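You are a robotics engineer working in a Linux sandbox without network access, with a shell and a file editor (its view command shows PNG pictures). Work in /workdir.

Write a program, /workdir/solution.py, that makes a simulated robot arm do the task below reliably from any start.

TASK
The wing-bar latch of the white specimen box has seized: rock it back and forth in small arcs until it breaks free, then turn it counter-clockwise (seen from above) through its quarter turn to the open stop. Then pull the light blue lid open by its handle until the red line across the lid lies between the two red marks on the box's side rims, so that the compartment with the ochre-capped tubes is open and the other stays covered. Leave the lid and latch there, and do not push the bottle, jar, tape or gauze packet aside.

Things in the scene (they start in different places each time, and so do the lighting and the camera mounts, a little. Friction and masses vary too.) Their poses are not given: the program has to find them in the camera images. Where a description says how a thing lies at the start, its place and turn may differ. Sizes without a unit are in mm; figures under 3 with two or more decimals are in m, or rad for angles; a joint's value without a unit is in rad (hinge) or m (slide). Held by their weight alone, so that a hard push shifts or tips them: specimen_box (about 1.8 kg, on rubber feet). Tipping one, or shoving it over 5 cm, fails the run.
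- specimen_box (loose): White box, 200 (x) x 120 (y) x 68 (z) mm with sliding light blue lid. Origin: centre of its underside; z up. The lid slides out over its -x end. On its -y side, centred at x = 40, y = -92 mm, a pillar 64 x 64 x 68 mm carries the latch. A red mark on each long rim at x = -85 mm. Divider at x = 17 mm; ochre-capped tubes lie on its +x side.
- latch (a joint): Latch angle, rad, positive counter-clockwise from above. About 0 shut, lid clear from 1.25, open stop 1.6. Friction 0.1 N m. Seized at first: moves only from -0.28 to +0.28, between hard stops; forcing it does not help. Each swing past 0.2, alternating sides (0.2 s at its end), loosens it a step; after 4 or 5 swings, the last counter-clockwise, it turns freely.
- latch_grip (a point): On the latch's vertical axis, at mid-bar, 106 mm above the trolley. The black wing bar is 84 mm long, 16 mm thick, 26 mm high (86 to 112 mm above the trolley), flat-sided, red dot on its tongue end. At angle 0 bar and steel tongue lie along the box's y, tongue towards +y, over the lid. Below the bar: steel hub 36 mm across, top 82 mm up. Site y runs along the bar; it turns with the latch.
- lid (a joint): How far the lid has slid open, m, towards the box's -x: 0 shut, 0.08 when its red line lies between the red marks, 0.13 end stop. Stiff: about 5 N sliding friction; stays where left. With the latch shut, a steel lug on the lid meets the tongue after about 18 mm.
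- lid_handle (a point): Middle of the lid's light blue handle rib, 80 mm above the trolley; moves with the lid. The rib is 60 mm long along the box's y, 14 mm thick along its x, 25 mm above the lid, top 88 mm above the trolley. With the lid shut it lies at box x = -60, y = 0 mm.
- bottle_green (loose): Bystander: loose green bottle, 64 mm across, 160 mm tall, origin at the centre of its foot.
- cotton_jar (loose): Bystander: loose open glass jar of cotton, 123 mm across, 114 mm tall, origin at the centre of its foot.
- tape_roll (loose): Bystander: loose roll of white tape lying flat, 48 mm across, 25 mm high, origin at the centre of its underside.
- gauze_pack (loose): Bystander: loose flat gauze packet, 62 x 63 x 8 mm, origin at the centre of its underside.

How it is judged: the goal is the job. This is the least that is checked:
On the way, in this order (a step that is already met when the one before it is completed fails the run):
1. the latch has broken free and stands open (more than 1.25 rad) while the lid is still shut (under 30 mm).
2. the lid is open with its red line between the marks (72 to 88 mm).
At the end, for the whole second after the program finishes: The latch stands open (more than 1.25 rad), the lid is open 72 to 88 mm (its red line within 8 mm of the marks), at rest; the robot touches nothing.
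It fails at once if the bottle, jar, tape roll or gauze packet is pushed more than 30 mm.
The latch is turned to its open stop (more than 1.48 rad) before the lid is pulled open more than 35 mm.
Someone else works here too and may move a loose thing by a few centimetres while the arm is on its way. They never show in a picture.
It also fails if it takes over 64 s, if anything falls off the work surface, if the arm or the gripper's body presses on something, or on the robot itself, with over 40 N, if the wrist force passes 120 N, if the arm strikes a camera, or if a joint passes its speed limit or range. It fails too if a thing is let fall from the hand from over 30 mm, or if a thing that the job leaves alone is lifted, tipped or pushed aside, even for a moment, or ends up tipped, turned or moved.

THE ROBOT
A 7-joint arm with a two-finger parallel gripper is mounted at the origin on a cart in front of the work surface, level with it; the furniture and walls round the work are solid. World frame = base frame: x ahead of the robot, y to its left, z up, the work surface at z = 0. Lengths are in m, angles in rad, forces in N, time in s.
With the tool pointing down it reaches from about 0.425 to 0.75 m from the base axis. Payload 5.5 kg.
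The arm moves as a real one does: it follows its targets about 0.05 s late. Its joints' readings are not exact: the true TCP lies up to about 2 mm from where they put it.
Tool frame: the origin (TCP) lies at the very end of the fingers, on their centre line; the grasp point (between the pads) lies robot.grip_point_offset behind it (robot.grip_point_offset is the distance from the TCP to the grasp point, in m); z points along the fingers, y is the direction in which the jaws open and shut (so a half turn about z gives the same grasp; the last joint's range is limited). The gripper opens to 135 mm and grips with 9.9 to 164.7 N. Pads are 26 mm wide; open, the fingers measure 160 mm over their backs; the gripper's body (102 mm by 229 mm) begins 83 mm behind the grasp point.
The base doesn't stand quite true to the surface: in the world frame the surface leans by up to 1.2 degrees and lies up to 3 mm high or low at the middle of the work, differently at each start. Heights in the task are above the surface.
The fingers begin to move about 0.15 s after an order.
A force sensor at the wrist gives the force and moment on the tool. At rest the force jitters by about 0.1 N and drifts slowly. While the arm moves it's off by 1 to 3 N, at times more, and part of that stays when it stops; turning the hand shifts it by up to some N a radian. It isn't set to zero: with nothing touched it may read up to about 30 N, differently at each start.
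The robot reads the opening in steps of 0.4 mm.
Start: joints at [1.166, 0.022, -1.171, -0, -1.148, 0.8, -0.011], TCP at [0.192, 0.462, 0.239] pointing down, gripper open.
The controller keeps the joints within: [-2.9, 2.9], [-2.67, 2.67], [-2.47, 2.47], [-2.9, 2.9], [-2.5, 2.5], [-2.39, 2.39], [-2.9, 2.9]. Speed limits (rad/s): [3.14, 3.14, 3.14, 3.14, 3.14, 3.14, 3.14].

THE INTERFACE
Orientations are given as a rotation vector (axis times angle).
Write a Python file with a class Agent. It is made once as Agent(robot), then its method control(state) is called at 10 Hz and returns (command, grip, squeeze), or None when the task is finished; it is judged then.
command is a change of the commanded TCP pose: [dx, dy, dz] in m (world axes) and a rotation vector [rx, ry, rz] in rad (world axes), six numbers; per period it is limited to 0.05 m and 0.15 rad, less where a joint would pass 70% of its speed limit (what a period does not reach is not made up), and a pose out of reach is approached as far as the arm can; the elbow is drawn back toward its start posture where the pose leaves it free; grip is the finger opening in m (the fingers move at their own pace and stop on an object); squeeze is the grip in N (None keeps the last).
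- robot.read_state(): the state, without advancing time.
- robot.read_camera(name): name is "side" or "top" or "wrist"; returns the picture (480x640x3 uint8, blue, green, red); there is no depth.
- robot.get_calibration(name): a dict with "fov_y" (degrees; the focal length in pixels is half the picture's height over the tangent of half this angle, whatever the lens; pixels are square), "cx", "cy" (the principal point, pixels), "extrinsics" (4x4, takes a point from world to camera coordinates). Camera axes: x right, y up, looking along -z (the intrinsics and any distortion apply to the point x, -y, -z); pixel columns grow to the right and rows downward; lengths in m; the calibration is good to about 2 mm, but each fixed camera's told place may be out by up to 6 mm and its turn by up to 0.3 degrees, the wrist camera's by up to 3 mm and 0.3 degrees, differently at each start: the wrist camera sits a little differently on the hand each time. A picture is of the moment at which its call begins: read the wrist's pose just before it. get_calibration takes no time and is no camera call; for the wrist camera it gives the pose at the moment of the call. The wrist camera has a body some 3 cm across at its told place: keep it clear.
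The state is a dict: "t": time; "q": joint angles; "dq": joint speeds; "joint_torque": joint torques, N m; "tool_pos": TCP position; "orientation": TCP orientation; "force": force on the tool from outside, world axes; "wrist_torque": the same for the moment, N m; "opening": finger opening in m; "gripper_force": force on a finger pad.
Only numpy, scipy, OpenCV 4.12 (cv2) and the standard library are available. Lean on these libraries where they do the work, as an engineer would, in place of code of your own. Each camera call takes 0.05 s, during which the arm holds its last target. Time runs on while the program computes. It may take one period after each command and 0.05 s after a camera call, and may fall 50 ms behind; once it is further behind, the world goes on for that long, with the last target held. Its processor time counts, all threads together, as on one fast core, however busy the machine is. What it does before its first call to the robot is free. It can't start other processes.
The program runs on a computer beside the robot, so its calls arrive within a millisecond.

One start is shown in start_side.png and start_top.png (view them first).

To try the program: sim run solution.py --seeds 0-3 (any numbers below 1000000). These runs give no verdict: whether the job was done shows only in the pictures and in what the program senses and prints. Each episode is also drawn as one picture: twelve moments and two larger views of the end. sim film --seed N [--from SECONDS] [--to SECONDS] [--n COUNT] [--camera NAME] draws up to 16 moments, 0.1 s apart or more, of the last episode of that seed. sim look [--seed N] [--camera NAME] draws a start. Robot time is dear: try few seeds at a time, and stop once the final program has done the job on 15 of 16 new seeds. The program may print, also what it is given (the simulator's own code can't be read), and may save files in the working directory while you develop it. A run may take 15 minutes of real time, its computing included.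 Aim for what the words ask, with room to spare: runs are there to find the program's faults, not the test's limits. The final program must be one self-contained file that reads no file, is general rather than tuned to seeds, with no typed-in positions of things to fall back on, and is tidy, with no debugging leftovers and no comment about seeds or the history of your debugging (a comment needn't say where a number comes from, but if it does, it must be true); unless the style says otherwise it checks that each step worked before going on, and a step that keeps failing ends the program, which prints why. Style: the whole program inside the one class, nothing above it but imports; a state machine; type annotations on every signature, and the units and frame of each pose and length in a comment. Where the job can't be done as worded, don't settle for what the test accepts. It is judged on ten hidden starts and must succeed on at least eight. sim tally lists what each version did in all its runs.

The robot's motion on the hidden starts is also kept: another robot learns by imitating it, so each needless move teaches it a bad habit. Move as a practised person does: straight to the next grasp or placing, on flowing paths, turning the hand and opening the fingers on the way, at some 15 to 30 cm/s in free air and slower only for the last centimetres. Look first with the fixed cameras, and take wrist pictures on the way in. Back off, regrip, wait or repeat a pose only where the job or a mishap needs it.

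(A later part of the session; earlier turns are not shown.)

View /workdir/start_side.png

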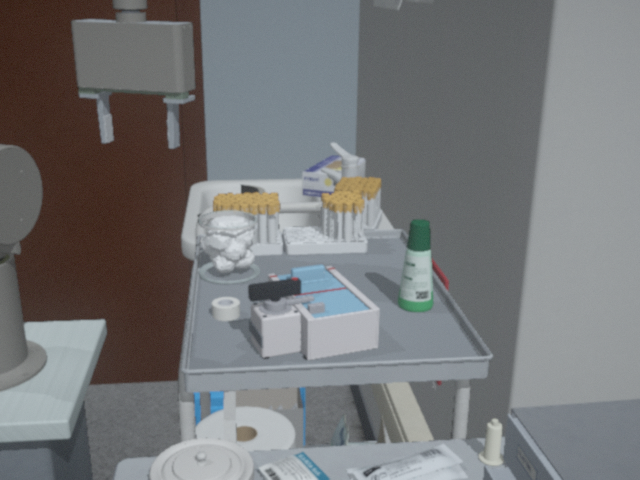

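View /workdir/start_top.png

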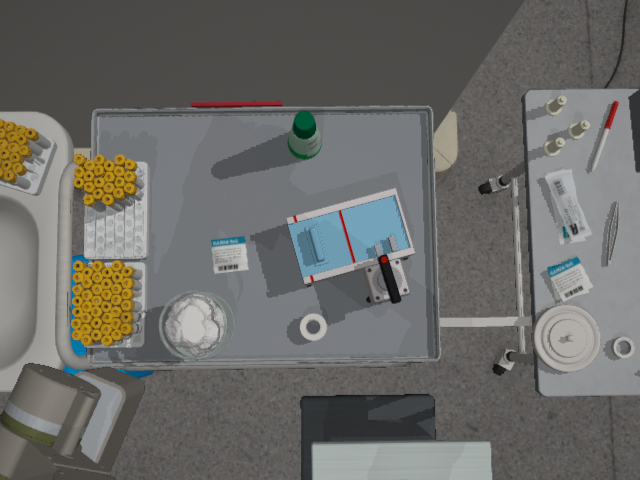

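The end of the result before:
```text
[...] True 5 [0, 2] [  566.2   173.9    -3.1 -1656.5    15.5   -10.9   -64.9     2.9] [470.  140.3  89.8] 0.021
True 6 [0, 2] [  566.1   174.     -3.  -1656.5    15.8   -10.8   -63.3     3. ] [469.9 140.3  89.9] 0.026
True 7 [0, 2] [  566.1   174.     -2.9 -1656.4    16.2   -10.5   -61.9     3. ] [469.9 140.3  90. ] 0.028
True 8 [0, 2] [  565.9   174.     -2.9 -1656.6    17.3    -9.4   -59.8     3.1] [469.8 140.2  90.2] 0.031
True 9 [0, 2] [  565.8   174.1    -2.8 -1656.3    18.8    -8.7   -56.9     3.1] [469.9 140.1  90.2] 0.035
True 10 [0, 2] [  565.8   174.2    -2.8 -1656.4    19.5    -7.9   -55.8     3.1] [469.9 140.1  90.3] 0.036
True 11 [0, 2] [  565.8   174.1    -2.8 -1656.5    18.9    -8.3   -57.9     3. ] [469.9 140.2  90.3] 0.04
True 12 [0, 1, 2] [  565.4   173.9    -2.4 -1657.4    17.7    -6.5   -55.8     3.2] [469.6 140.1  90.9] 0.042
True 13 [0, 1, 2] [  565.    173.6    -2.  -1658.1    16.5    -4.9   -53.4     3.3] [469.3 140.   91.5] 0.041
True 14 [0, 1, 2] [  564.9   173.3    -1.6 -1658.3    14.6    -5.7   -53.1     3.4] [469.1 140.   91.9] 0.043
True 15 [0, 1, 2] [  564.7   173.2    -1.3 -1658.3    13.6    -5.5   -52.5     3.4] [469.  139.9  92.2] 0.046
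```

```bash
cd /workdir; cat solution.py wrap.py > dev.py; sim run dev.py --seeds 0-1
```

```text
seed 0: ran (14.6 s)
  peaks (forces smoothed over 0.04 s; joint_speed as a share of its limit): {'wrist_N': 46.8, 'joint_speed': 0.44}
  printed:
     0.00 top True z=0.238 ([0, 1, 2], True, np.float64(3.96)) n=0 [600.6, 226.1, 0.0, -2090.8, 0.0, 0.0, 0.0, 6.7] 23ms
     1.05 wr False z=0.210 None n=0 [600.6, 226.1, 0.0, -2090.8, 0.0, 0.0, 0.0, 6.7] 9ms
     1.30 wr False z=0.199 ([], False, 0.0) n=0 [600.6, 226.1, 0.0, -2090.8, 0.0, 0.0, 0.0, 6.7] 7ms
     1.65 wr True z=0.181 ([2], True, np.float64(2.0)) n=1 [601.0, 227.3, -0.0, -2077.7, -0.0, 0.0, 1.5, 5.8] 15ms
     1.90 wr True z=0.151 ([0, 2], True, np.float64(2.98)) n=2 [600.0, 226.9, 1.7, -2084.0, 0.3, -1.7, 18.7, 6.5] 17ms
     9.55 wr True z=0.145 ([0, 2], True, np.float64(2.94)) n=1 [601.0, 232.2, 2.7, -2077.3, 16.9, -6.1, 1660.3, 3.5] 14ms
     9.90 wr True z=0.140 ([0, 1, 2], True, np.float64(3.97)) n=2 [599.3, 230.9, 4.4, -2087.1, 19.8, -0.2, 1629.1, 4.7] 20ms
     12.45 wr True z=0.078 ([0], True, np.float64(1.97)) n=1 [599.5, 229.3, 4.4, -2091.3, 19.8, -0.2, 1629.1, 81.9] 12ms
    Done: latch at 1.63 rad after 4 swings, lid open 81.9 mm.
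    _reach@0.0 F3 T0.03; _grasp@2.5 F20 T0.14; _rock@3.0 F45 T0.53; _turn_open@6.5 F38 T0.12; _release_bar@8.4 F30 T0.77; _pull@11.4 F39 T0.17; _check_lid@12.3 F23 T0.23; _leave@12.4 F23 T0.24; None@13.3 F1 T0.00
    d/r_6006.pk
seed 1: ran (15.0 s)
  peaks (forces smoothed over 0.04 s; joint_speed as a share of its limit): {'wrist_N': 39.24, 'joint_speed': 0.51}
  printed:
     0.00 top True z=0.238 ([0, 1, 2], True, np.float64(3.95)) n=0 [615.6, 208.5, 0.0, -1448.4, 0.0, 0.0, 0.0, 3.6] 15ms
     1.35 wr False z=0.205 ([0], False, np.float64(1.0)) n=0 [615.6, 208.5, 0.0, -1448.4, 0.0, 0.0, 0.0, 3.6] 10ms
     1.60 wr True z=0.196 ([0, 2], False, np.float64(1.96)) n=1 [622.8, 202.1, 0.5, -1445.8, 0.2, 0.2, -53.1, 3.6] 14ms
     1.95 wr False z=0.183 ([], True, 1.0) n=1 [622.8, 202.1, 0.5, -1445.8, 0.2, 0.2, -53.1, 3.6] 9ms
     2.20 wr True z=0.153 ([0, 2], True, np.float64(2.99)) n=2 [622.4, 201.9, 0.5, -1445.2, -0.3, -1.0, -50.3, 3.3] 15ms
     9.95 wr True z=0.144 ([0, 2], True, np.float64(2.97)) n=1 [622.2, 203.9, 1.0, -1430.6, 7.3, 1.4, 1600.1, 3.2] 15ms
     10.30 wr True z=0.137 ([0, 1, 2], True, np.float64(3.95)) n=2 [620.7, 202.0, 1.6, -1429.1, -1.4, 28.7, 1614.8, 4.0] 16ms
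     12.85 wr True z=0.073 ([0], True, np.float64(1.99)) n=1 [620.4, 201.0, 1.6, -1434.3, -1.4, 28.7, 1614.8, 80.5] 11ms
    Done: latch at 1.61 rad after 4 swings, lid open 80.5 mm.
    _reach@0.0 F2 T0.01; _grasp@2.8 F0 T0.01; _rock@3.1 F11 T0.47; _turn_open@6.8 F41 T0.21; _release_bar@8.8 F28 T0.42; _pull@11.8 F36 T0.14; _check_lid@12.8 F25 T0.11; _leave@12.8 F25 T0.12; None@13.7 F0 T0.00
    d/r_6156.pk
seed 0 drawn, picture: /workdir/pics/film_6_0.png
seed 1 drawn, picture: /workdir/pics/film_6_1.png
2 run
```

```bash
cd /workdir; cat > lg.py <<'E'
import pickle,sys,numpy as np
np.set_printoptions(precision=1,suppress=True,linewidth=200,floatmode='fixed')
S,L,_=pickle.load(open(sys.argv[1],'rb'))
t0=float(sys.argv[2]) if len(sys.argv)>2 else 0;t1=float(sys.argv[3]) if len(sys.argv)>3 else 99
for l in L:
    if t0<=l['t']<=t1:
        y=l['hy'];M=np.array([[np.cos(y),np.sin(y),0],[-np.sin(y),np.cos(y),0],[0,0,1]])
        print(f"{l['t']:.2f} {str(l['name'])[:8]:8}",l['pos']*1e3,'e',M@(l['tool_pos']-l['pos'])*1e3,f"a {l['yaw']-l['box'][3]:.3f} {l['hy']-l['box'][3]:.3f}",'F',M@l['F'],f"T {l['T']:.2f} o {l['opening']*1e3:.1f} g {l['gripper_force']:.0f}")
E
python3 lg.py d/r_6006.pk 1.5;  python3 lg.py d/r_6156.pk 2.6
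```

View /workdir/pics/film_6_0.png

```text
1.55 _reach   [471.8 282.2 188.7] e [ -6.3 -11.4   9.4] a 0.053 0.095 F [0.0 0.0 0.0] T 0.00 o 70.1 g 0
1.65 _reach   [483.3 266.1 180.9] e [-5.1 -9.4 10.7] a -0.006 0.019 F [0.0 0.0 0.0] T 0.00 o 70.1 g 0
1.80 _reach   [491.8 253.2 165.9] e [-4.6 -7.1 12.8] a 0.002 -0.002 F [0.0 0.0 0.0] T 0.00 o 70.1 g 0
1.90 _reach   [497.4 243.9 150.9] e [-3.7 -4.9 10.7] a 0.008 0.007 F [0.0 0.0 0.0] T 0.00 o 70.1 g 0
2.05 _reach   [499.6 238.2 135.9] e [-2.3 -2.4  8.8] a 0.019 0.014 F [0.0 0.0 0.0] T 0.00 o 70.1 g 0
2.15 _reach   [500.0 237.2 120.9] e [-0.9 -0.4  8.0] a 0.019 0.018 F [ 0.5 -0.8 -1.4] T -0.02 o 65.6 g 0
2.25 _reach   [500.0 237.2 112.9] e [-0.1 -0.3  3.7] a 0.019 0.018 F [ 0.8 -0.6 -1.2] T -0.01 o 49.4 g 0
2.35 _reach   [500.0 237.2 104.9] e [-0.3 -0.2  4.0] a 0.019 0.018 F [ 0.7 -0.2 -1.3] T -0.01 o 44.5 g 0
2.45 _reach   [500.0 237.2  97.2] e [-0.4 -0.0  4.0] a 0.019 0.018 F [ 0.3 -0.7 -1.0] T -0.01 o 44.1 g 0
2.55 _grasp   [500.0 237.2  96.1] e [-0.2 -0.2  0.5] a 0.019 0.018 F [0.0 0.0 0.0] T 0.00 o 44.1 g 0
2.65 _grasp   [500.0 237.2  96.1] e [-0.3 -0.1  0.3] a 0.019 0.018 F [0.0 0.0 0.0] T 0.00 o 44.1 g 0
2.75 _grasp   [500.0 237.2  96.1] e [-0.3 -0.1  0.3] a 0.019 0.019 F [ 0.1 -0.2  0.1] T -0.00 o 39.6 g 0
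2.85 _grasp   [500.0 237.2  96.1] e [ 0.2 -0.3  0.2] a 0.019 0.019 F [19.0  0.1  4.4] T 0.14 o 22.2 g 6
2.95 _rock    [499.5 236.3  96.1] e [-1.2  0.0  0.2] a 0.019 0.019 F [-1.3 -0.9  4.5] T 0.06 o 16.2 g 29
3.05 _rock    [499.5 236.3  96.1] e [-1.1  0.1  0.1] a -0.030 -0.003 F [ 1.1 -3.5 12.8] T 0.14 o 15.8 g 30
3.15 _rock    [499.5 236.3  96.1] e [-1.0  0.1  0.1] a -0.128 -0.079 F [ 8.3 -3.0 14.8] T 0.15 o 15.8 g 30
3.25 _rock    [499.2 236.1  96.1] e [-1.1  0.1 -0.0] a -0.203 -0.164 F [12.1 -5.3 28.0] T 0.14 o 15.8 g 30
3.35 _rock    [498.6 235.8  96.1] e [-1.6  0.3 -0.2] a -0.242 -0.218 F [12.6 -4.8 38.3] T 0.53 o 16.2 g 30
3.45 _rock    [498.0 235.5  96.1] e [-2.1  0.5 -0.2] a -0.242 -0.236 F [ 8.8 -2.5 37.2] T 0.46 o 16.2 g 30
3.55 _rock    [497.7 235.3  96.1] e [-2.4  0.6 -0.1] a -0.242 -0.236 F [ 4.7 -0.6 34.0] T 0.44 o 16.2 g 30
3.65 _rock    [497.5 235.2  96.1] e [-2.5  0.6 -0.1] a -0.242 -0.236 F [ 4.1 -0.5 33.6] T 0.44 o 16.2 g 30
3.75 _rock    [497.5 235.1  96.1] e [-2.6  0.7 -0.1] a -0.193 -0.215 F [ 3.9 -1.9 33.2] T 0.01 o 15.8 g 30
3.85 _rock    [497.4 235.1  96.1] e [-2.9  1.0 -0.1] a -0.095 -0.139 F [ 0.4 -4.2 32.4] T -0.17 o 15.8 g 30
3.95 _rock    [497.3 235.2  96.1] e [-3.1  1.6 -0.1] a 0.015 -0.035 F [-4.5 -7.9 30.7] T -0.17 o 15.8 g 30
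4.05 _rock    [497.1 235.5  96.1] e [-2.9  2.3 -0.1] a 0.125 0.074 F [-10.8 -11.6  30.6] T -0.16 o 15.8 g 30
4.15 _rock    [496.8 236.2  96.1] e [-2.4  3.2 -0.1] a 0.201 0.164 F [-16.5 -13.8  29.8] T -0.15 o 15.8 g 30
4.25 _rock    [496.4 237.2  96.1] e [-1.6  3.9 -0.1] a 0.242 0.219 F [-16.2 -10.7  29.7] T -0.16 o 15.8 g 30
4.35 _rock    [496.2 238.1  96.1] e [-0.9  4.4 -0.1] a 0.245 0.238 F [-9.6 -4.3 28.3] T -0.12 o 15.8 g 30
4.45 _rock    [496.1 238.6  96.1] e [-0.5  4.5 -0.1] a 0.245 0.240 F [-7.0 -1.8 28.0] T -0.11 o 15.8 g 30
4.55 _rock    [496.1 238.9  96.1] e [-0.3  4.6 -0.1] a 0.245 0.240 F [-5.9 -0.8 27.9] T -0.11 o 15.8 g 30
4.65 _rock    [496.1 239.1  96.1] e [-0.1  4.6 -0.1] a 0.245 0.240 F [-5.0  0.0 27.8] T -0.11 o 15.8 g 30
4.75 _rock    [496.2 239.3  96.1] e [ 0.0  4.5 -0.1] a 0.196 0.217 F [-1.8  0.7 28.7] T 0.14 o 15.8 g 30
4.85 _rock    [496.2 239.3  96.1] e [-0.2  4.5 -0.1] a 0.098 0.140 F [ 5.5  1.9 30.6] T 0.16 o 15.8 g 30
4.95 _rock    [496.2 239.1  96.1] e [-0.6  4.3 -0.2] a -0.012 0.037 F [14.3  3.3 34.0] T 0.20 o 15.8 g 30
5.05 _rock    [496.0 238.4  96.1] e [-1.5  4.1 -0.2] a -0.122 -0.073 F [21.5  1.9 39.1] T 0.18 o 15.8 g 30
5.15 _rock    [495.5 237.5  96.1] e [-2.4  3.7 -0.2] a -0.199 -0.163 F [18.4  5.9 38.5] T 0.15 o 15.8 g 30
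5.25 _rock    [495.1 236.5  96.1] e [-3.2  3.1 -0.2] a -0.241 -0.219 F [ 7.5 11.8 31.0] T 0.50 o 15.8 g 30
5.35 _rock    [495.3 235.9  96.1] e [-3.5  2.4 -0.2] a -0.241 -0.237 F [ 2.4 12.8 27.8] T 0.42 o 15.8 g 30
5.45 _rock    [495.7 235.4  96.1] e [-3.6  2.0 -0.2] a -0.241 -0.237 F [ 2.2  5.6 29.9] T 0.43 o 15.8 g 30
5.55 _rock    [495.8 235.2  96.1] e [-3.7  1.9 -0.2] a -0.241 -0.237 F [ 1.6  4.1 30.1] T 0.42 o 15.8 g 30
5.65 _rock    [495.8 235.1  96.1] e [-3.7  1.9 -0.2] a -0.192 -0.215 F [ 1.0  3.3 30.2] T -0.16 o 15.8 g 30
5.75 _rock    [495.9 235.0  96.1] e [-3.8  2.2 -0.2] a -0.094 -0.138 F [-1.5  1.2 30.3] T -0.18 o 15.8 g 30
5.85 _rock    [495.9 235.0  96.1] e [-3.9  2.6 -0.1] a 0.016 -0.034 F [-6.5 -2.4 28.9] T -0.18 o 15.8 g 30
5.95 _rock    [495.9 235.3  96.1] e [-3.6  3.2 -0.1] a 0.126 0.076 F [-12.7  -5.4  29.5] T -0.15 o 15.8 g 30
6.05 _rock    [496.0 236.0  96.1] e [-2.9  3.9 -0.1] a 0.202 0.165 F [-18.6  -8.3  28.1] T -0.15 o 15.8 g 30
6.15 _rock    [495.9 237.0  96.1] e [-1.9  4.4 -0.1] a 0.242 0.220 F [-21.7  -7.7  27.7] T -0.15 o 15.8 g 30
6.25 _rock    [495.8 238.0  96.1] e [-1.1  4.7 -0.1] a 0.245 0.239 F [-13.0  -3.2  27.4] T -0.11 o 15.8 g 30
6.35 _rock    [495.9 238.6  96.1] e [-0.6  4.7 -0.1] a 0.245 0.240 F [-9.2  0.2 27.2] T -0.12 o 15.8 g 30
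6.45 _rock    [496.0 239.0  96.1] e [-0.2  4.7 -0.1] a 0.245 0.240 F [-7.7  1.5 27.0] T -0.11 o 15.8 g 30
6.55 _turn_op [496.1 239.3  96.1] e [ 0.1  4.6 -0.1] a 0.245 0.240 F [-5.7  1.3 27.1] T -0.10 o 15.8 g 30
6.65 _turn_op [496.2 239.5  96.1] e [ 0.3  4.6 -0.1] a 0.275 0.255 F [-5.3  0.9 26.8] T -0.10 o 15.8 g 30
6.75 _turn_op [496.3 239.6  96.1] e [ 0.5  4.5 -0.1] a 0.305 0.285 F [-6.3  2.0 26.2] T -0.11 o 15.8 g 30
6.85 _turn_op [496.4 239.8  96.1] e [ 0.7  4.5 -0.1] a 0.335 0.315 F [-4.8  1.1 25.7] T -0.10 o 15.8 g 30
6.95 _turn_op [496.5 240.0  96.1] e [ 0.9  4.4 -0.1] a 0.395 0.362 F [-6.3  1.7 24.9] T -0.11 o 15.8 g 30
7.05 _turn_op [496.6 240.2  96.1] e [ 1.2  4.3 -0.1] a 0.504 0.449 F [-7.1  0.8 23.7] T -0.12 o 15.8 g 30
7.15 _turn_op [496.6 240.5  96.1] e [ 1.6  4.1 -0.1] a 0.614 0.558 F [-9.1  1.8 22.4] T -0.11 o 15.8 g 30
7.25 _turn_op [496.7 240.9  96.1] e [ 2.0  3.8 -0.0] a 0.724 0.668 F [-9.2  2.5 19.7] T -0.10 o 15.8 g 30
7.35 _turn_op [496.7 241.3  96.1] e [ 2.4  3.4 -0.0] a 0.834 0.778 F [-8.9  3.6 20.1] T -0.08 o 15.8 g 30
7.45 _turn_op [496.8 241.7  96.1] e [ 2.7  3.0 -0.1] a 0.944 0.888 F [-9.2 -1.6 26.5] T -0.08 o 15.8 g 30
7.55 _turn_op [496.6 242.1  96.1] e [ 3.0  2.8 -0.1] a 1.054 0.998 F [-9.5 -1.9 28.2] T -0.06 o 15.8 g 30
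7.65 _turn_op [496.3 242.4  96.1] e [ 3.3  2.5 -0.1] a 1.164 1.108 F [-9.6 -2.7 28.7] T -0.06 o 15.8 g 30
7.75 _turn_op [495.9 242.7  96.1] e [ 3.6  2.3 -0.1] a 1.274 1.218 F [-10.7  -3.3  30.2] T -0.06 o 15.8 g 30
7.85 _turn_op [495.5 243.0  96.1] e [ 3.9  2.0 -0.1] a 1.384 1.328 F [-11.1  -4.6  32.0] T -0.06 o 15.8 g 30
7.95 _turn_op [495.0 243.2  96.1] e [ 4.3  1.9 -0.1] a 1.463 1.421 F [-12.4  -7.6  33.7] T -0.05 o 15.8 g 30
8.05 _turn_op [494.2 243.2  96.1] e [ 4.8  2.0 -0.1] a 1.513 1.484 F [-12.2  -9.5  34.6] T -0.05 o 15.8 g 30
8.15 _turn_op [493.5 243.2  96.1] e [ 5.3  2.3 -0.1] a 1.544 1.523 F [-9.9 -8.5 35.3] T -0.04 o 15.8 g 30
8.25 _turn_op [492.8 243.1  96.1] e [ 5.7  2.5 -0.1] a 1.569 1.551 F [-8.6 -8.0 35.8] T -0.04 o 15.8 g 30
8.35 _turn_op [492.3 243.0  96.1] e [ 6.1  2.7 -0.2] a 1.594 1.576 F [-7.9 -7.1 36.5] T -0.04 o 15.8 g 30
8.45 _release [491.8 242.9  96.1] e [ 6.4  2.8 -0.1] a 1.619 1.600 F [-1.8 -0.7 29.4] T -0.41 o 15.8 g 30
8.55 _release [491.8 242.9  96.1] e [ 6.4  2.7 -0.1] a 1.619 1.609 F [ 0.9  2.1 27.3] T -0.77 o 15.8 g 30
8.65 _release [491.8 242.9  96.1] e [ 5.7  1.8 -1.2] a 1.619 1.613 F [-1.4  0.1 -0.5] T 0.10 o 20.4 g 0
8.75 _reach   [491.8 242.9  96.1] e [ 4.7  0.9 -2.4] a 1.619 1.614 F [0.0 0.0 0.0] T 0.00 o 37.3 g 0
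8.85 _reach   [491.8 242.9 104.5] e [ 2.6 -0.1 -9.7] a 1.619 1.615 F [-0.6  0.0 -2.4] T 0.00 o 43.4 g 0
8.95 _reach   [491.8 242.9 119.5] e [  0.5  -1.3 -12.6] a 1.619 1.617 F [-1.5 -2.0 -1.4] T -0.01 o 43.7 g 0
9.05 _reach   [491.8 242.9 134.1] e [ 0.4 -0.2 -9.2] a 1.619 1.619 F [0.0 0.0 0.0] T 0.00 o 44.1 g 0
9.15 _reach   [497.8 244.8 142.8] e [-2.0 -1.6 -1.6] a 1.570 1.595 F [0.0 0.0 0.0] T 0.00 o 44.1 g 0
9.25 _reach   [509.8 248.6 144.7] e [-5.8 -4.8  4.1] a 1.472 1.521 F [0.0 0.0 0.0] T 0.00 o 48.3 g 0
9.35 _reach   [527.9 254.3 144.7] e [-8.5 -7.1  5.2] a 1.342 1.409 F [0.0 0.0 0.0] T 0.00 o 64.8 g 0
9.45 _reach   [552.0 261.7 144.7] e [ -9.6 -10.4   5.4] a 1.212 1.280 F [0.0 0.0 0.0] T 0.00 o 69.4 g 0
9.55 _reach   [575.4 268.7 144.7] e [ -8.3 -10.6   5.4] a 1.075 1.144 F [0.0 0.0 0.0] T 0.00 o 69.7 g 0
9.70 _reach   [594.7 274.9 145.7] e [ -6.5 -10.6   4.9] a 0.945 1.013 F [0.0 0.0 0.0] T 0.00 o 70.1 g 0
9.80 _reach   [610.2 279.8 144.8] e [-5.1 -8.4  6.1] a 0.815 0.884 F [0.0 0.0 0.0] T 0.00 o 70.1 g 0
9.90 _reach   [621.5 283.3 139.8] e [-4.2 -6.9  8.1] a 0.695 0.764 F [0.0 0.0 0.0] T 0.00 o 70.1 g 0
10.05 _reach   [628.8 284.9 137.7] e [-3.8 -6.2  6.3] a 0.565 0.633 F [0.0 0.0 0.0] T 0.00 o 70.1 g 0
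10.15 _reach   [631.2 285.4 134.8] e [-3.7 -3.9  6.8] a 0.435 0.504 F [0.0 0.0 0.0] T 0.00 o 65.6 g 0
10.25 _reach   [631.2 285.4 133.0] e [-3.4 -3.5  6.8] a 0.305 0.374 F [0.0 0.0 0.0] T 0.00 o 49.4 g 0
10.35 _reach   [631.2 285.4 122.8] e [-2.3 -4.7 14.1] a 0.175 0.244 F [1.2 0.5 1.1] T -0.01 o 44.5 g 0
10.45 _reach   [631.2 285.4 114.8] e [-1.8 -4.8 13.5] a 0.081 0.134 F [-0.5  0.4 -0.2] T -0.02 o 44.1 g 0
10.55 _reach   [631.2 285.4 106.8] e [-1.7 -4.8 13.9] a 0.021 0.058 F [0.1 1.0 0.7] T -0.02 o 44.1 g 0
10.65 _reach   [631.2 285.4  98.8] e [-1.8 -4.6 14.2] a 0.000 0.020 F [0.6 1.3 1.7] T -0.02 o 44.1 g 0
10.75 _reach   [631.2 285.4  90.8] e [-2.1 -3.2 11.4] a 0.000 0.007 F [0.5 0.9 0.8] T -0.03 o 44.1 g 0
10.85 _reach   [631.2 285.4  82.8] e [-1.4 -2.1  8.3] a 0.000 0.004 F [ 0.5  0.7 -0.1] T -0.03 o 44.1 g 0
10.95 _reach   [631.2 285.4  77.0] e [-0.6 -1.3  5.0] a 0.000 0.003 F [ 0.1  1.4 -0.5] T -0.03 o 44.1 g 0
11.05 _grasp   [631.2 285.4  77.0] e [-0.2 -0.8  1.0] a 0.000 0.002 F [0.0 0.0 0.0] T 0.00 o 44.1 g 0
11.15 _grasp   [631.2 285.4  77.0] e [-0.1 -0.5  0.9] a 0.000 0.000 F [0.0 0.0 0.0] T 0.00 o 44.1 g 0
11.25 _grasp   [631.2 285.4  77.0] e [ 0.0 -0.4  0.8] a 0.000 0.000 F [0.1 0.0 0.1] T -0.00 o 39.6 g 0
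11.35 _grasp   [631.2 285.4  77.0] e [-0.0 -0.3  0.6] a 0.000 0.000 F [ 0.3 -0.4 -0.1] T -0.00 o 22.2 g 0
11.45 _pull    [631.2 285.4  77.0] e [-0.0 -0.2  0.6] a 0.000 -0.001 F [ 2.4 -3.2  1.3] T -0.17 o 13.9 g 30
11.55 _pull    [634.2 290.5  78.3] e [ 4.3  0.1 -1.2] a 0.000 -0.003 F [  5.4 -22.6  30.5] T -0.16 o 13.9 g 30
11.65 _pull    [639.3 299.2  78.4] e [ 8.3  0.1 -1.1] a 0.000 -0.004 F [  6.9 -22.1  31.0] T -0.09 o 13.9 g 30
11.75 _pull    [644.1 307.9  78.4] e [ 8.2  0.4 -1.1] a 0.000 -0.004 F [  7.1 -22.0  31.1] T -0.09 o 13.9 g 30
11.85 _pull    [648.7 316.8  78.4] e [ 7.9  0.9 -1.0] a 0.000 -0.004 F [  7.0 -20.5  30.5] T -0.08 o 13.9 g 30
11.95 _pull    [652.9 325.9  78.4] e [ 7.5  1.6 -0.9] a 0.000 -0.004 F [  6.4 -16.5  28.8] T -0.03 o 13.9 g 30
12.05 _pull    [656.9 335.1  78.4] e [ 6.9  2.8 -0.8] a 0.000 -0.005 F [  6.5 -12.7  26.8] T 0.02 o 13.9 g 30
12.15 _pull    [660.2 343.9  78.4] e [ 6.0  4.2 -0.7] a 0.000 -0.005 F [ 6.3 -5.4 25.0] T 0.10 o 13.9 g 30
12.25 _pull    [662.3 350.1  78.4] e [ 3.8  5.3 -0.6] a 0.000 -0.006 F [ 5.3 -1.5 23.8] T 0.17 o 13.9 g 30
12.35 _check_l [663.4 353.4  78.4] e [ 2.0  6.0 -0.5] a 0.000 -0.006 F [ 4.9  1.7 22.8] T 0.23 o 13.9 g 30
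12.45 _leave   [663.5 353.7  78.4] e [ 0.5  6.1 -0.5] a 0.004 -0.002 F [ 4.9  1.4 22.8] T 0.24 o 13.9 g 30
12.60 _leave   [663.5 353.7  78.4] e [ 0.5  6.1 -0.5] a 0.004 -0.002 F [ 5.0  1.9 21.6] T 0.24 o 13.9 g 30
12.70 _leave   [663.5 353.7  78.4] e [ 0.4  5.9 -1.1] a 0.004 -0.003 F [-0.6  0.4 -0.0] T -0.00 o 18.1 g 0
12.80 _leave   [663.5 353.7  78.4] e [ 0.1  5.1 -1.6] a 0.004 -0.002 F [-0.6  0.2  0.3] T 0.00 o 35.8 g 0
12.90 _leave   [663.5 353.7  86.8] e [ 1.6  2.3 -7.2] a 0.004 0.000 F [ 0.4 -0.3 -1.4] T 0.00 o 43.0 g 0
13.00 _leave   [663.5 353.7 101.8] e [ 1.3  0.9 -9.4] a 0.004 0.002 F [ 0.2  0.3 -0.0] T -0.00 o 43.7 g 0
13.10 _leave   [663.5 353.7 116.8] e [-0.1  0.7 -7.1] a 0.004 0.003 F [-1.0 -0.1  0.0] T -0.00 o 44.1 g 0
13.20 _leave   [663.5 353.7 127.8] e [-0.7  0.7 -4.1] a 0.004 0.004 F [-0.1  0.1  1.1] T 0.01 o 44.1 g 0
13.30 None     [663.5 353.7 132.4] e [-0.6  0.4 -0.9] a 0.004 0.004 F [0.1 0.4 0.4] T 0.00 o 44.1 g 0
2.65 _reach   [536.0 150.7 100.0] e [-0.2 -0.2  3.2] a -0.050 -0.051 F [ 0.6 -0.1 -1.3] T 0.00 o 44.5 g 0
2.75 _grasp   [536.0 150.7  95.0] e [-0.2 -0.0  2.2] a -0.050 -0.051 F [0.0 0.0 0.0] T 0.00 o 44.1 g 0
2.85 _grasp   [536.0 150.7  95.0] e [-0.2  0.1  0.1] a -0.050 -0.051 F [0.0 0.0 0.0] T 0.00 o 44.1 g 0
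2.95 _grasp   [536.0 150.7  95.0] e [-0.2  0.1  0.1] a -0.050 -0.051 F [-0.0 -0.0 -0.3] T -0.00 o 39.6 g 0
3.05 _grasp   [536.0 150.7  95.0] e [-0.2  0.1  0.1] a -0.050 -0.051 F [ 0.0  0.0 -0.2] T -0.00 o 22.2 g 0
3.15 _rock    [536.0 150.7  95.0] e [-0.3  0.2  0.1] a -0.050 -0.050 F [-3.4 -0.8  0.8] T 0.05 o 15.8 g 30
3.25 _rock    [536.0 150.8  95.0] e [-0.2  0.2  0.1] a -0.099 -0.073 F [-1.9 -0.3 -0.1] T 0.12 o 15.8 g 30
3.35 _rock    [536.0 150.8  95.0] e [-0.1  0.2  0.1] a -0.184 -0.142 F [ 3.5 -1.3  1.2] T 0.10 o 15.8 g 30
3.45 _rock    [536.0 150.7  95.0] e [-0.1  0.2  0.1] a -0.234 -0.207 F [ 7.3 -0.2  1.9] T 0.15 o 15.8 g 30
3.55 _rock    [536.0 150.4  95.0] e [-0.4  0.2  0.1] a -0.245 -0.235 F [ 4.6 -0.7  1.6] T 0.23 o 15.8 g 30
3.65 _rock    [535.9 150.3  95.0] e [-0.5  0.2  0.1] a -0.245 -0.240 F [ 3.4 -1.2  1.5] T 0.39 o 15.8 g 30
3.75 _rock    [535.9 150.3  95.0] e [-0.5  0.2  0.1] a -0.245 -0.242 F [ 2.9 -1.1  1.4] T 0.45 o 15.8 g 30
3.85 _rock    [535.9 150.2  95.0] e [-0.6  0.3  0.1] a -0.245 -0.243 F [ 2.3 -1.5  1.4] T 0.46 o 15.8 g 30
3.95 _rock    [535.9 150.2  95.0] e [-0.5  0.3  0.1] a -0.196 -0.222 F [ 1.5 -2.5  1.1] T -0.15 o 15.8 g 30
4.05 _rock    [535.9 150.2  95.0] e [-0.6  0.4  0.1] a -0.098 -0.146 F [-4.2 -2.5  1.0] T -0.15 o 15.8 g 30
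4.15 _rock    [535.8 150.3  95.0] e [-0.5  0.5  0.1] a 0.012 -0.042 F [-6.1 -0.4  0.3] T -0.16 o 15.8 g 30
4.25 _rock    [535.8 150.5  95.0] e [-0.2  0.6  0.1] a 0.122 0.068 F [-5.5  0.8 -0.6] T -0.14 o 15.8 g 30
4.35 _rock    [535.8 150.7  95.0] e [0.0 0.6 0.1] a 0.199 0.159 F [-6.0  1.2  0.1] T -0.13 o 15.8 g 30
4.45 _rock    [535.7 150.9  95.0] e [0.3 0.5 0.1] a 0.241 0.216 F [-5.4  1.4 -0.3] T -0.14 o 15.8 g 30
4.55 _rock    [535.7 151.1  95.0] e [0.4 0.5 0.1] a 0.245 0.237 F [-5.4  1.7 -0.4] T -0.11 o 15.8 g 30
4.65 _rock    [535.7 151.3  95.0] e [0.6 0.4 0.1] a 0.245 0.239 F [-5.4  1.5 -0.3] T -0.11 o 15.8 g 30
4.75 _rock    [535.7 151.5  95.0] e [0.8 0.3 0.1] a 0.245 0.239 F [-5.7  1.6 -0.4] T -0.11 o 15.8 g 30
4.85 _rock    [535.7 151.7  95.0] e [1.0 0.3 0.1] a 0.245 0.239 F [-5.6  1.7 -0.4] T -0.12 o 15.8 g 30
4.95 _rock    [535.7 151.9  95.0] e [1.2 0.3 0.1] a 0.196 0.216 F [-3.9  1.1 -0.6] T 0.14 o 15.8 g 30
5.05 _rock    [535.6 152.0  95.0] e [1.4 0.3 0.1] a 0.098 0.140 F [ 0.4  0.7 -0.3] T 0.15 o 15.8 g 30
5.15 _rock    [535.6 152.0  95.0] e [1.4 0.5 0.1] a -0.012 0.036 F [7.4 1.7 0.2] T 0.17 o 15.8 g 30
5.25 _rock    [535.8 151.7  95.0] e [1.1 0.5 0.1] a -0.122 -0.074 F [6.8 0.7 0.6] T 0.13 o 15.8 g 30
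5.35 _rock    [535.8 151.4  95.0] e [0.8 0.5 0.1] a -0.199 -0.165 F [8.6 0.4 1.9] T 0.14 o 15.8 g 30
5.45 _rock    [535.8 151.1  95.0] e [0.4 0.5 0.1] a -0.241 -0.222 F [8.7 0.4 1.8] T 0.16 o 15.8 g 30
5.55 _rock    [535.8 150.7  95.0] e [-0.0  0.5  0.1] a -0.245 -0.241 F [ 5.4 -0.1  1.6] T 0.45 o 15.8 g 30
5.65 _rock    [535.8 150.5  95.0] e [-0.2  0.5  0.1] a -0.245 -0.244 F [ 5.5 -0.3  1.5] T 0.47 o 15.8 g 30
5.75 _rock    [535.7 150.4  95.0] e [-0.4  0.5  0.1] a -0.245 -0.244 F [ 5.4 -0.2  1.5] T 0.47 o 15.8 g 30
5.85 _rock    [535.7 150.2  95.0] e [-0.5  0.5  0.1] a -0.245 -0.244 F [ 5.5 -0.3  1.6] T 0.46 o 15.8 g 30
5.95 _rock    [535.7 150.0  95.0] e [-0.6  0.5  0.1] a -0.196 -0.222 F [ 1.7 -1.1  6.5] T -0.14 o 15.8 g 30
6.05 _rock    [535.7 150.0  95.0] e [-0.7  0.6  0.1] a -0.098 -0.146 F [-3.7 -0.4  6.5] T -0.16 o 15.8 g 30
6.15 _rock    [535.7 150.1  95.0] e [-0.6  0.7  0.1] a 0.012 -0.042 F [-8.9 -0.3  5.3] T -0.16 o 15.8 g 30
6.25 _rock    [535.6 150.5  95.0] e [-0.2  0.7  0.1] a 0.122 0.068 F [-9.3  0.0  6.1] T -0.14 o 15.8 g 30
6.35 _rock    [535.5 150.9  95.0] e [0.3 0.8 0.1] a 0.199 0.158 F [-8.5 -0.7  5.4] T -0.13 o 15.8 g 30
6.45 _rock    [535.4 151.2  95.0] e [0.7 0.8 0.1] a 0.241 0.215 F [-9.8  0.7  5.4] T -0.12 o 15.8 g 30
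6.55 _rock    [535.3 151.6  95.0] e [1.2 0.7 0.1] a 0.245 0.236 F [-8.4  1.2  5.6] T -0.11 o 15.8 g 30
6.65 _rock    [535.2 152.0  95.0] e [1.5 0.6 0.1] a 0.245 0.238 F [-8.5  1.2  5.6] T -0.11 o 15.8 g 30
6.75 _rock    [535.1 152.3  95.0] e [1.9 0.6 0.1] a 0.245 0.238 F [-8.5  1.3  5.6] T -0.12 o 15.8 g 30
6.85 _turn_op [535.1 152.7  95.0] e [2.2 0.5 0.1] a 0.245 0.238 F [-8.4  1.2  5.7] T -0.11 o 15.8 g 30
6.95 _turn_op [535.0 153.0  95.0] e [2.6 0.4 0.1] a 0.275 0.252 F [-9.8  1.1  5.9] T -0.12 o 15.8 g 30
7.05 _turn_op [534.9 153.5  95.0] e [2.9 0.3 0.1] a 0.305 0.282 F [-3.5  0.9  5.5] T -0.11 o 15.8 g 30
7.15 _turn_op [534.9 153.5  95.0] e [2.9 0.2 0.1] a 0.335 0.311 F [-4.3  0.3  6.0] T -0.10 o 15.8 g 30
7.25 _turn_op [534.8 153.6  95.0] e [2.9 0.1 0.1] a 0.395 0.358 F [-4.9 -0.2  6.0] T -0.12 o 15.8 g 30
7.35 _turn_op [534.8 153.8  95.0] e [ 2.9 -0.2  0.1] a 0.504 0.445 F [-6.1 -1.0  7.3] T -0.12 o 15.8 g 30
7.45 _turn_op [534.6 153.9  95.0] e [ 2.8 -0.4  0.1] a 0.614 0.554 F [-7.3 -1.1  8.8] T -0.14 o 15.8 g 30
7.55 _turn_op [534.4 154.1  95.0] e [ 2.8 -0.7  0.1] a 0.724 0.664 F [-8.1 -3.4 10.1] T -0.14 o 15.8 g 30
7.65 _turn_op [534.0 154.3  95.0] e [ 2.8 -0.9 -0.0] a 0.834 0.774 F [-8.7 -3.9 20.8] T -0.14 o 15.8 g 30
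7.75 _turn_op [533.6 154.4  95.0] e [ 2.9 -1.0 -0.1] a 0.944 0.884 F [-9.8 -4.7 28.7] T -0.15 o 15.8 g 30
7.85 _turn_op [533.1 154.4  95.0] e [ 3.0 -1.2 -0.2] a 1.054 0.994 F [-13.2  -4.4  38.2] T -0.18 o 15.8 g 30
7.95 _turn_op [532.5 154.5  95.0] e [ 3.2 -1.4 -0.2] a 1.164 1.104 F [-6.5 -1.0 32.1] T -0.16 o 15.8 g 30
8.05 _turn_op [532.2 154.6  95.0] e [ 3.0 -1.7 -0.2] a 1.274 1.214 F [-6.0  1.6 28.9] T -0.18 o 15.8 g 30
8.15 _turn_op [532.0 154.7  95.0] e [ 2.8 -2.1 -0.2] a 1.384 1.324 F [-5.6  1.0 30.3] T -0.19 o 15.8 g 30
8.25 _turn_op [531.8 154.7  95.0] e [ 2.5 -2.4 -0.2] a 1.463 1.417 F [-6.5  1.2 29.8] T -0.21 o 15.8 g 30
8.35 _turn_op [531.6 154.8  95.0] e [ 2.5 -2.6 -0.2] a 1.513 1.479 F [-4.7  0.7 29.0] T -0.19 o 15.8 g 30
8.45 _turn_op [531.5 154.8  95.0] e [ 2.4 -2.7 -0.2] a 1.544 1.519 F [-2.4  1.2 27.1] T -0.18 o 15.8 g 30
8.55 _turn_op [531.4 154.8  95.0] e [ 2.3 -2.8 -0.2] a 1.569 1.547 F [-2.9  1.4 27.7] T -0.19 o 15.8 g 30
8.65 _turn_op [531.4 154.8  95.0] e [ 2.2 -2.8 -0.3] a 1.594 1.572 F [-3.4  1.2 27.9] T -0.20 o 15.8 g 30
8.75 _turn_op [531.3 154.8  95.0] e [ 2.1 -2.9 -0.3] a 1.619 1.597 F [-3.1  1.0 28.0] T -0.19 o 15.8 g 30
8.85 _release [531.3 154.8  95.0] e [ 2.1 -3.0 -0.3] a 1.630 1.614 F [-2.9  0.9 26.4] T -0.21 o 15.8 g 30
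8.95 _release [531.3 154.8  95.0] e [ 2.1 -3.0 -0.3] a 1.630 1.618 F [-2.4  1.0 27.5] T -0.42 o 15.8 g 30
9.05 _release [531.3 154.8  95.0] e [ 1.7 -3.0 -1.2] a 1.630 1.620 F [ 1.5  0.2 -0.3] T -0.07 o 20.4 g 0
9.15 _reach   [531.3 154.8  95.0] e [ 1.2 -2.9 -2.1] a 1.630 1.621 F [0.0 0.0 0.0] T 0.00 o 37.3 g 0
9.25 _reach   [531.3 154.8 103.4] e [ 1.3 -1.8 -9.1] a 1.630 1.624 F [-0.0  0.5 -2.1] T -0.00 o 43.4 g 0
9.35 _reach   [531.3 154.8 118.4] e [  1.0  -0.9 -12.0] a 1.630 1.626 F [-0.6  0.1 -1.1] T -0.00 o 43.7 g 0
9.45 _reach   [531.3 154.8 133.0] e [ 0.7 -0.3 -8.9] a 1.630 1.628 F [0.0 0.0 0.0] T 0.00 o 44.1 g 0
9.55 _reach   [535.4 159.6 141.6] e [-1.3 -1.8 -1.6] a 1.581 1.606 F [0.0 0.0 0.0] T 0.00 o 44.1 g 0
9.65 _reach   [543.6 169.2 143.5] e [-4.9 -4.2  4.4] a 1.483 1.530 F [0.0 0.0 0.0] T 0.00 o 48.3 g 0
9.75 _reach   [555.7 183.7 143.5] e [-6.3 -7.2  5.4] a 1.353 1.414 F [0.0 0.0 0.0] T 0.00 o 64.8 g 0
9.85 _reach   [571.5 203.3 143.5] e [ -6.4 -10.6   5.5] a 1.223 1.285 F [0.0 0.0 0.0] T 0.00 o 69.4 g 0
9.95 _reach   [585.4 221.9 143.5] e [ -4.1 -10.2   5.5] a 1.078 1.140 F [0.0 0.0 0.0] T 0.00 o 69.7 g 0
10.10 _reach   [596.1 237.8 144.0] e [-2.4 -9.5  5.2] a 0.948 1.009 F [0.0 0.0 0.0] T 0.00 o 70.1 g 0
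10.20 _reach   [604.2 250.4 142.0] e [-0.5 -7.1  6.7] a 0.818 0.881 F [0.0 0.0 0.0] T 0.00 o 70.1 g 0
10.30 _reach   [609.7 259.4 137.3] e [ 0.2 -5.0  7.9] a 0.687 0.749 F [0.0 0.0 0.0] T 0.00 o 70.1 g 0
10.45 _reach   [613.3 264.5 134.2] e [-0.1 -3.5  6.9] a 0.557 0.618 F [0.0 0.0 0.0] T 0.00 o 70.1 g 0
10.55 _reach   [614.0 265.5 131.6] e [-0.3 -1.2  6.7] a 0.427 0.490 F [0.0 0.0 0.0] T 0.00 o 65.6 g 0
10.65 _reach   [614.0 265.5 130.1] e [-0.4 -1.1  7.2] a 0.297 0.359 F [0.0 0.0 0.0] T 0.00 o 49.4 g 0
10.75 _reach   [614.0 265.5 120.2] e [-0.2 -1.6 14.5] a 0.169 0.231 F [-0.3 -0.6  0.9] T 0.01 o 44.5 g 0
10.85 _reach   [614.0 265.5 112.2] e [-0.1 -1.2 14.5] a 0.077 0.122 F [-1.1 -0.9  1.5] T 0.00 o 44.1 g 0
10.95 _reach   [614.0 265.5 104.2] e [-0.0 -1.1 14.3] a 0.019 0.049 F [-0.7 -0.0  0.9] T -0.00 o 44.1 g 0
11.05 _reach   [614.0 265.5  96.2] e [-0.1 -0.8 14.0] a 0.000 0.012 F [-0.3 -0.9  1.5] T 0.01 o 44.1 g 0
11.15 _reach   [614.0 265.5  88.2] e [-0.3  0.1 11.3] a 0.000 0.002 F [0.0 0.2 0.0] T 0.00 o 44.1 g 0
11.25 _reach   [614.0 265.5  80.2] e [-0.3  0.1  8.2] a 0.000 0.001 F [-0.3  0.0  0.2] T 0.01 o 44.1 g 0
11.35 _reach   [614.0 265.5  73.6] e [-0.3 -0.1  5.5] a 0.000 0.001 F [-0.8  0.2 -0.0] T 0.00 o 44.1 g 0
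11.45 _grasp   [614.0 265.5  73.3] e [-0.2 -0.3  1.1] a 0.000 0.001 F [0.0 0.0 0.0] T 0.00 o 44.1 g 0
11.55 _grasp   [614.0 265.5  73.3] e [-0.3 -0.1  0.9] a 0.000 0.000 F [0.0 0.0 0.0] T 0.00 o 44.1 g 0
11.65 _grasp   [614.0 265.5  73.3] e [-0.3  0.0  0.8] a 0.000 0.000 F [ 0.1 -0.1 -0.1] T 0.01 o 39.6 g 0
11.75 _grasp   [614.0 265.5  73.3] e [-0.3  0.1  0.7] a 0.000 0.000 F [-0.0 -0.0 -0.2] T 0.00 o 22.2 g 0
11.85 _pull    [614.0 265.5  73.3] e [-0.3  0.1  0.6] a 0.000 -0.000 F [ 3.4 -0.5  1.2] T -0.12 o 13.9 g 30
11.95 _pull    [613.5 271.4  73.5] e [ 3.5 -0.1 -0.1] a 0.000 -0.002 F [ 6.8 -5.9 30.2] T -0.08 o 13.9 g 30
12.05 _pull    [612.5 281.4  73.5] e [ 5.5 -0.3 -0.1] a 0.000 -0.002 F [  7.0 -10.7  34.0] T -0.09 o 13.9 g 30
12.15 _pull    [611.2 291.3  73.5] e [ 5.2 -0.3 -0.1] a 0.000 -0.001 F [  6.3 -11.2  33.4] T -0.13 o 13.9 g 30
12.25 _pull    [609.7 301.2  73.5] e [ 5.0 -0.1 -0.1] a 0.000 -0.001 F [  6.1 -10.9  33.2] T -0.14 o 13.9 g 30
12.35 _pull    [607.9 311.0  73.5] e [ 4.9  0.3 -0.1] a 0.000 -0.001 F [ 6.7 -9.1 31.8] T -0.14 o 13.9 g 30
12.45 _pull    [605.9 320.8  73.5] e [ 4.8  1.1 -0.1] a 0.000 -0.001 F [ 6.3 -7.1 30.8] T -0.13 o 13.9 g 30
12.55 _pull    [603.5 330.1  73.5] e [ 4.3  2.1 -0.1] a 0.000 -0.001 F [ 6.3 -3.7 29.0] T -0.10 o 13.9 g 30
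12.65 _pull    [601.7 336.5  73.5] e [ 2.5  2.9 -0.1] a 0.000 -0.001 F [ 5.3 -1.3 26.2] T -0.13 o 13.9 g 30
12.75 _check_l [600.7 340.0  73.5] e [ 0.8  3.5 -0.1] a 0.000 -0.001 F [ 5.4  0.0 24.8] T -0.11 o 13.9 g 30
12.85 _leave   [600.5 340.3  73.5] e [-0.8  3.6 -0.1] a 0.005 0.004 F [ 4.5  1.1 24.2] T -0.12 o 13.9 g 30
13.00 _leave   [600.5 340.3  73.5] e [-0.8  3.6 -0.1] a 0.005 0.004 F [ 4.8  1.0 24.0] T -0.10 o 13.9 g 30
13.10 _leave   [600.5 340.3  73.5] e [-0.9  3.2 -0.9] a 0.005 0.004 F [-0.7  0.5 -0.6] T 0.01 o 18.1 g 0
13.20 _leave   [600.5 340.3  73.5] e [-1.0  2.4 -1.8] a 0.005 0.005 F [-0.1 -0.5 -0.0] T 0.00 o 35.8 g 0
13.30 _leave   [600.5 340.3  81.9] e [-0.4  0.6 -7.2] a 0.005 0.005 F [-0.5 -0.4 -0.9] T -0.00 o 43.0 g 0
13.40 _leave   [600.5 340.3  96.9] e [ -0.7   1.2 -10.7] a 0.005 0.005 F [ 0.1  0.2 -0.5] T 0.01 o 43.7 g 0
13.50 _leave   [600.5 340.3 111.9] e [ -0.4   0.4 -11.0] a 0.005 0.005 F [-0.4 -0.6 -0.1] T -0.00 o 44.1 g 0
13.60 _leave   [600.5 340.3 123.8] e [-0.3  0.1 -9.0] a 0.005 0.005 F [ 0.3 -0.3 -0.5] T -0.01 o 44.1 g 0
13.70 None     [600.5 340.3 129.6] e [-0.5  0.5 -4.2] a 0.005 0.005 F [-0.2 -0.2 -0.3] T -0.00 o 44.1 g 0
```

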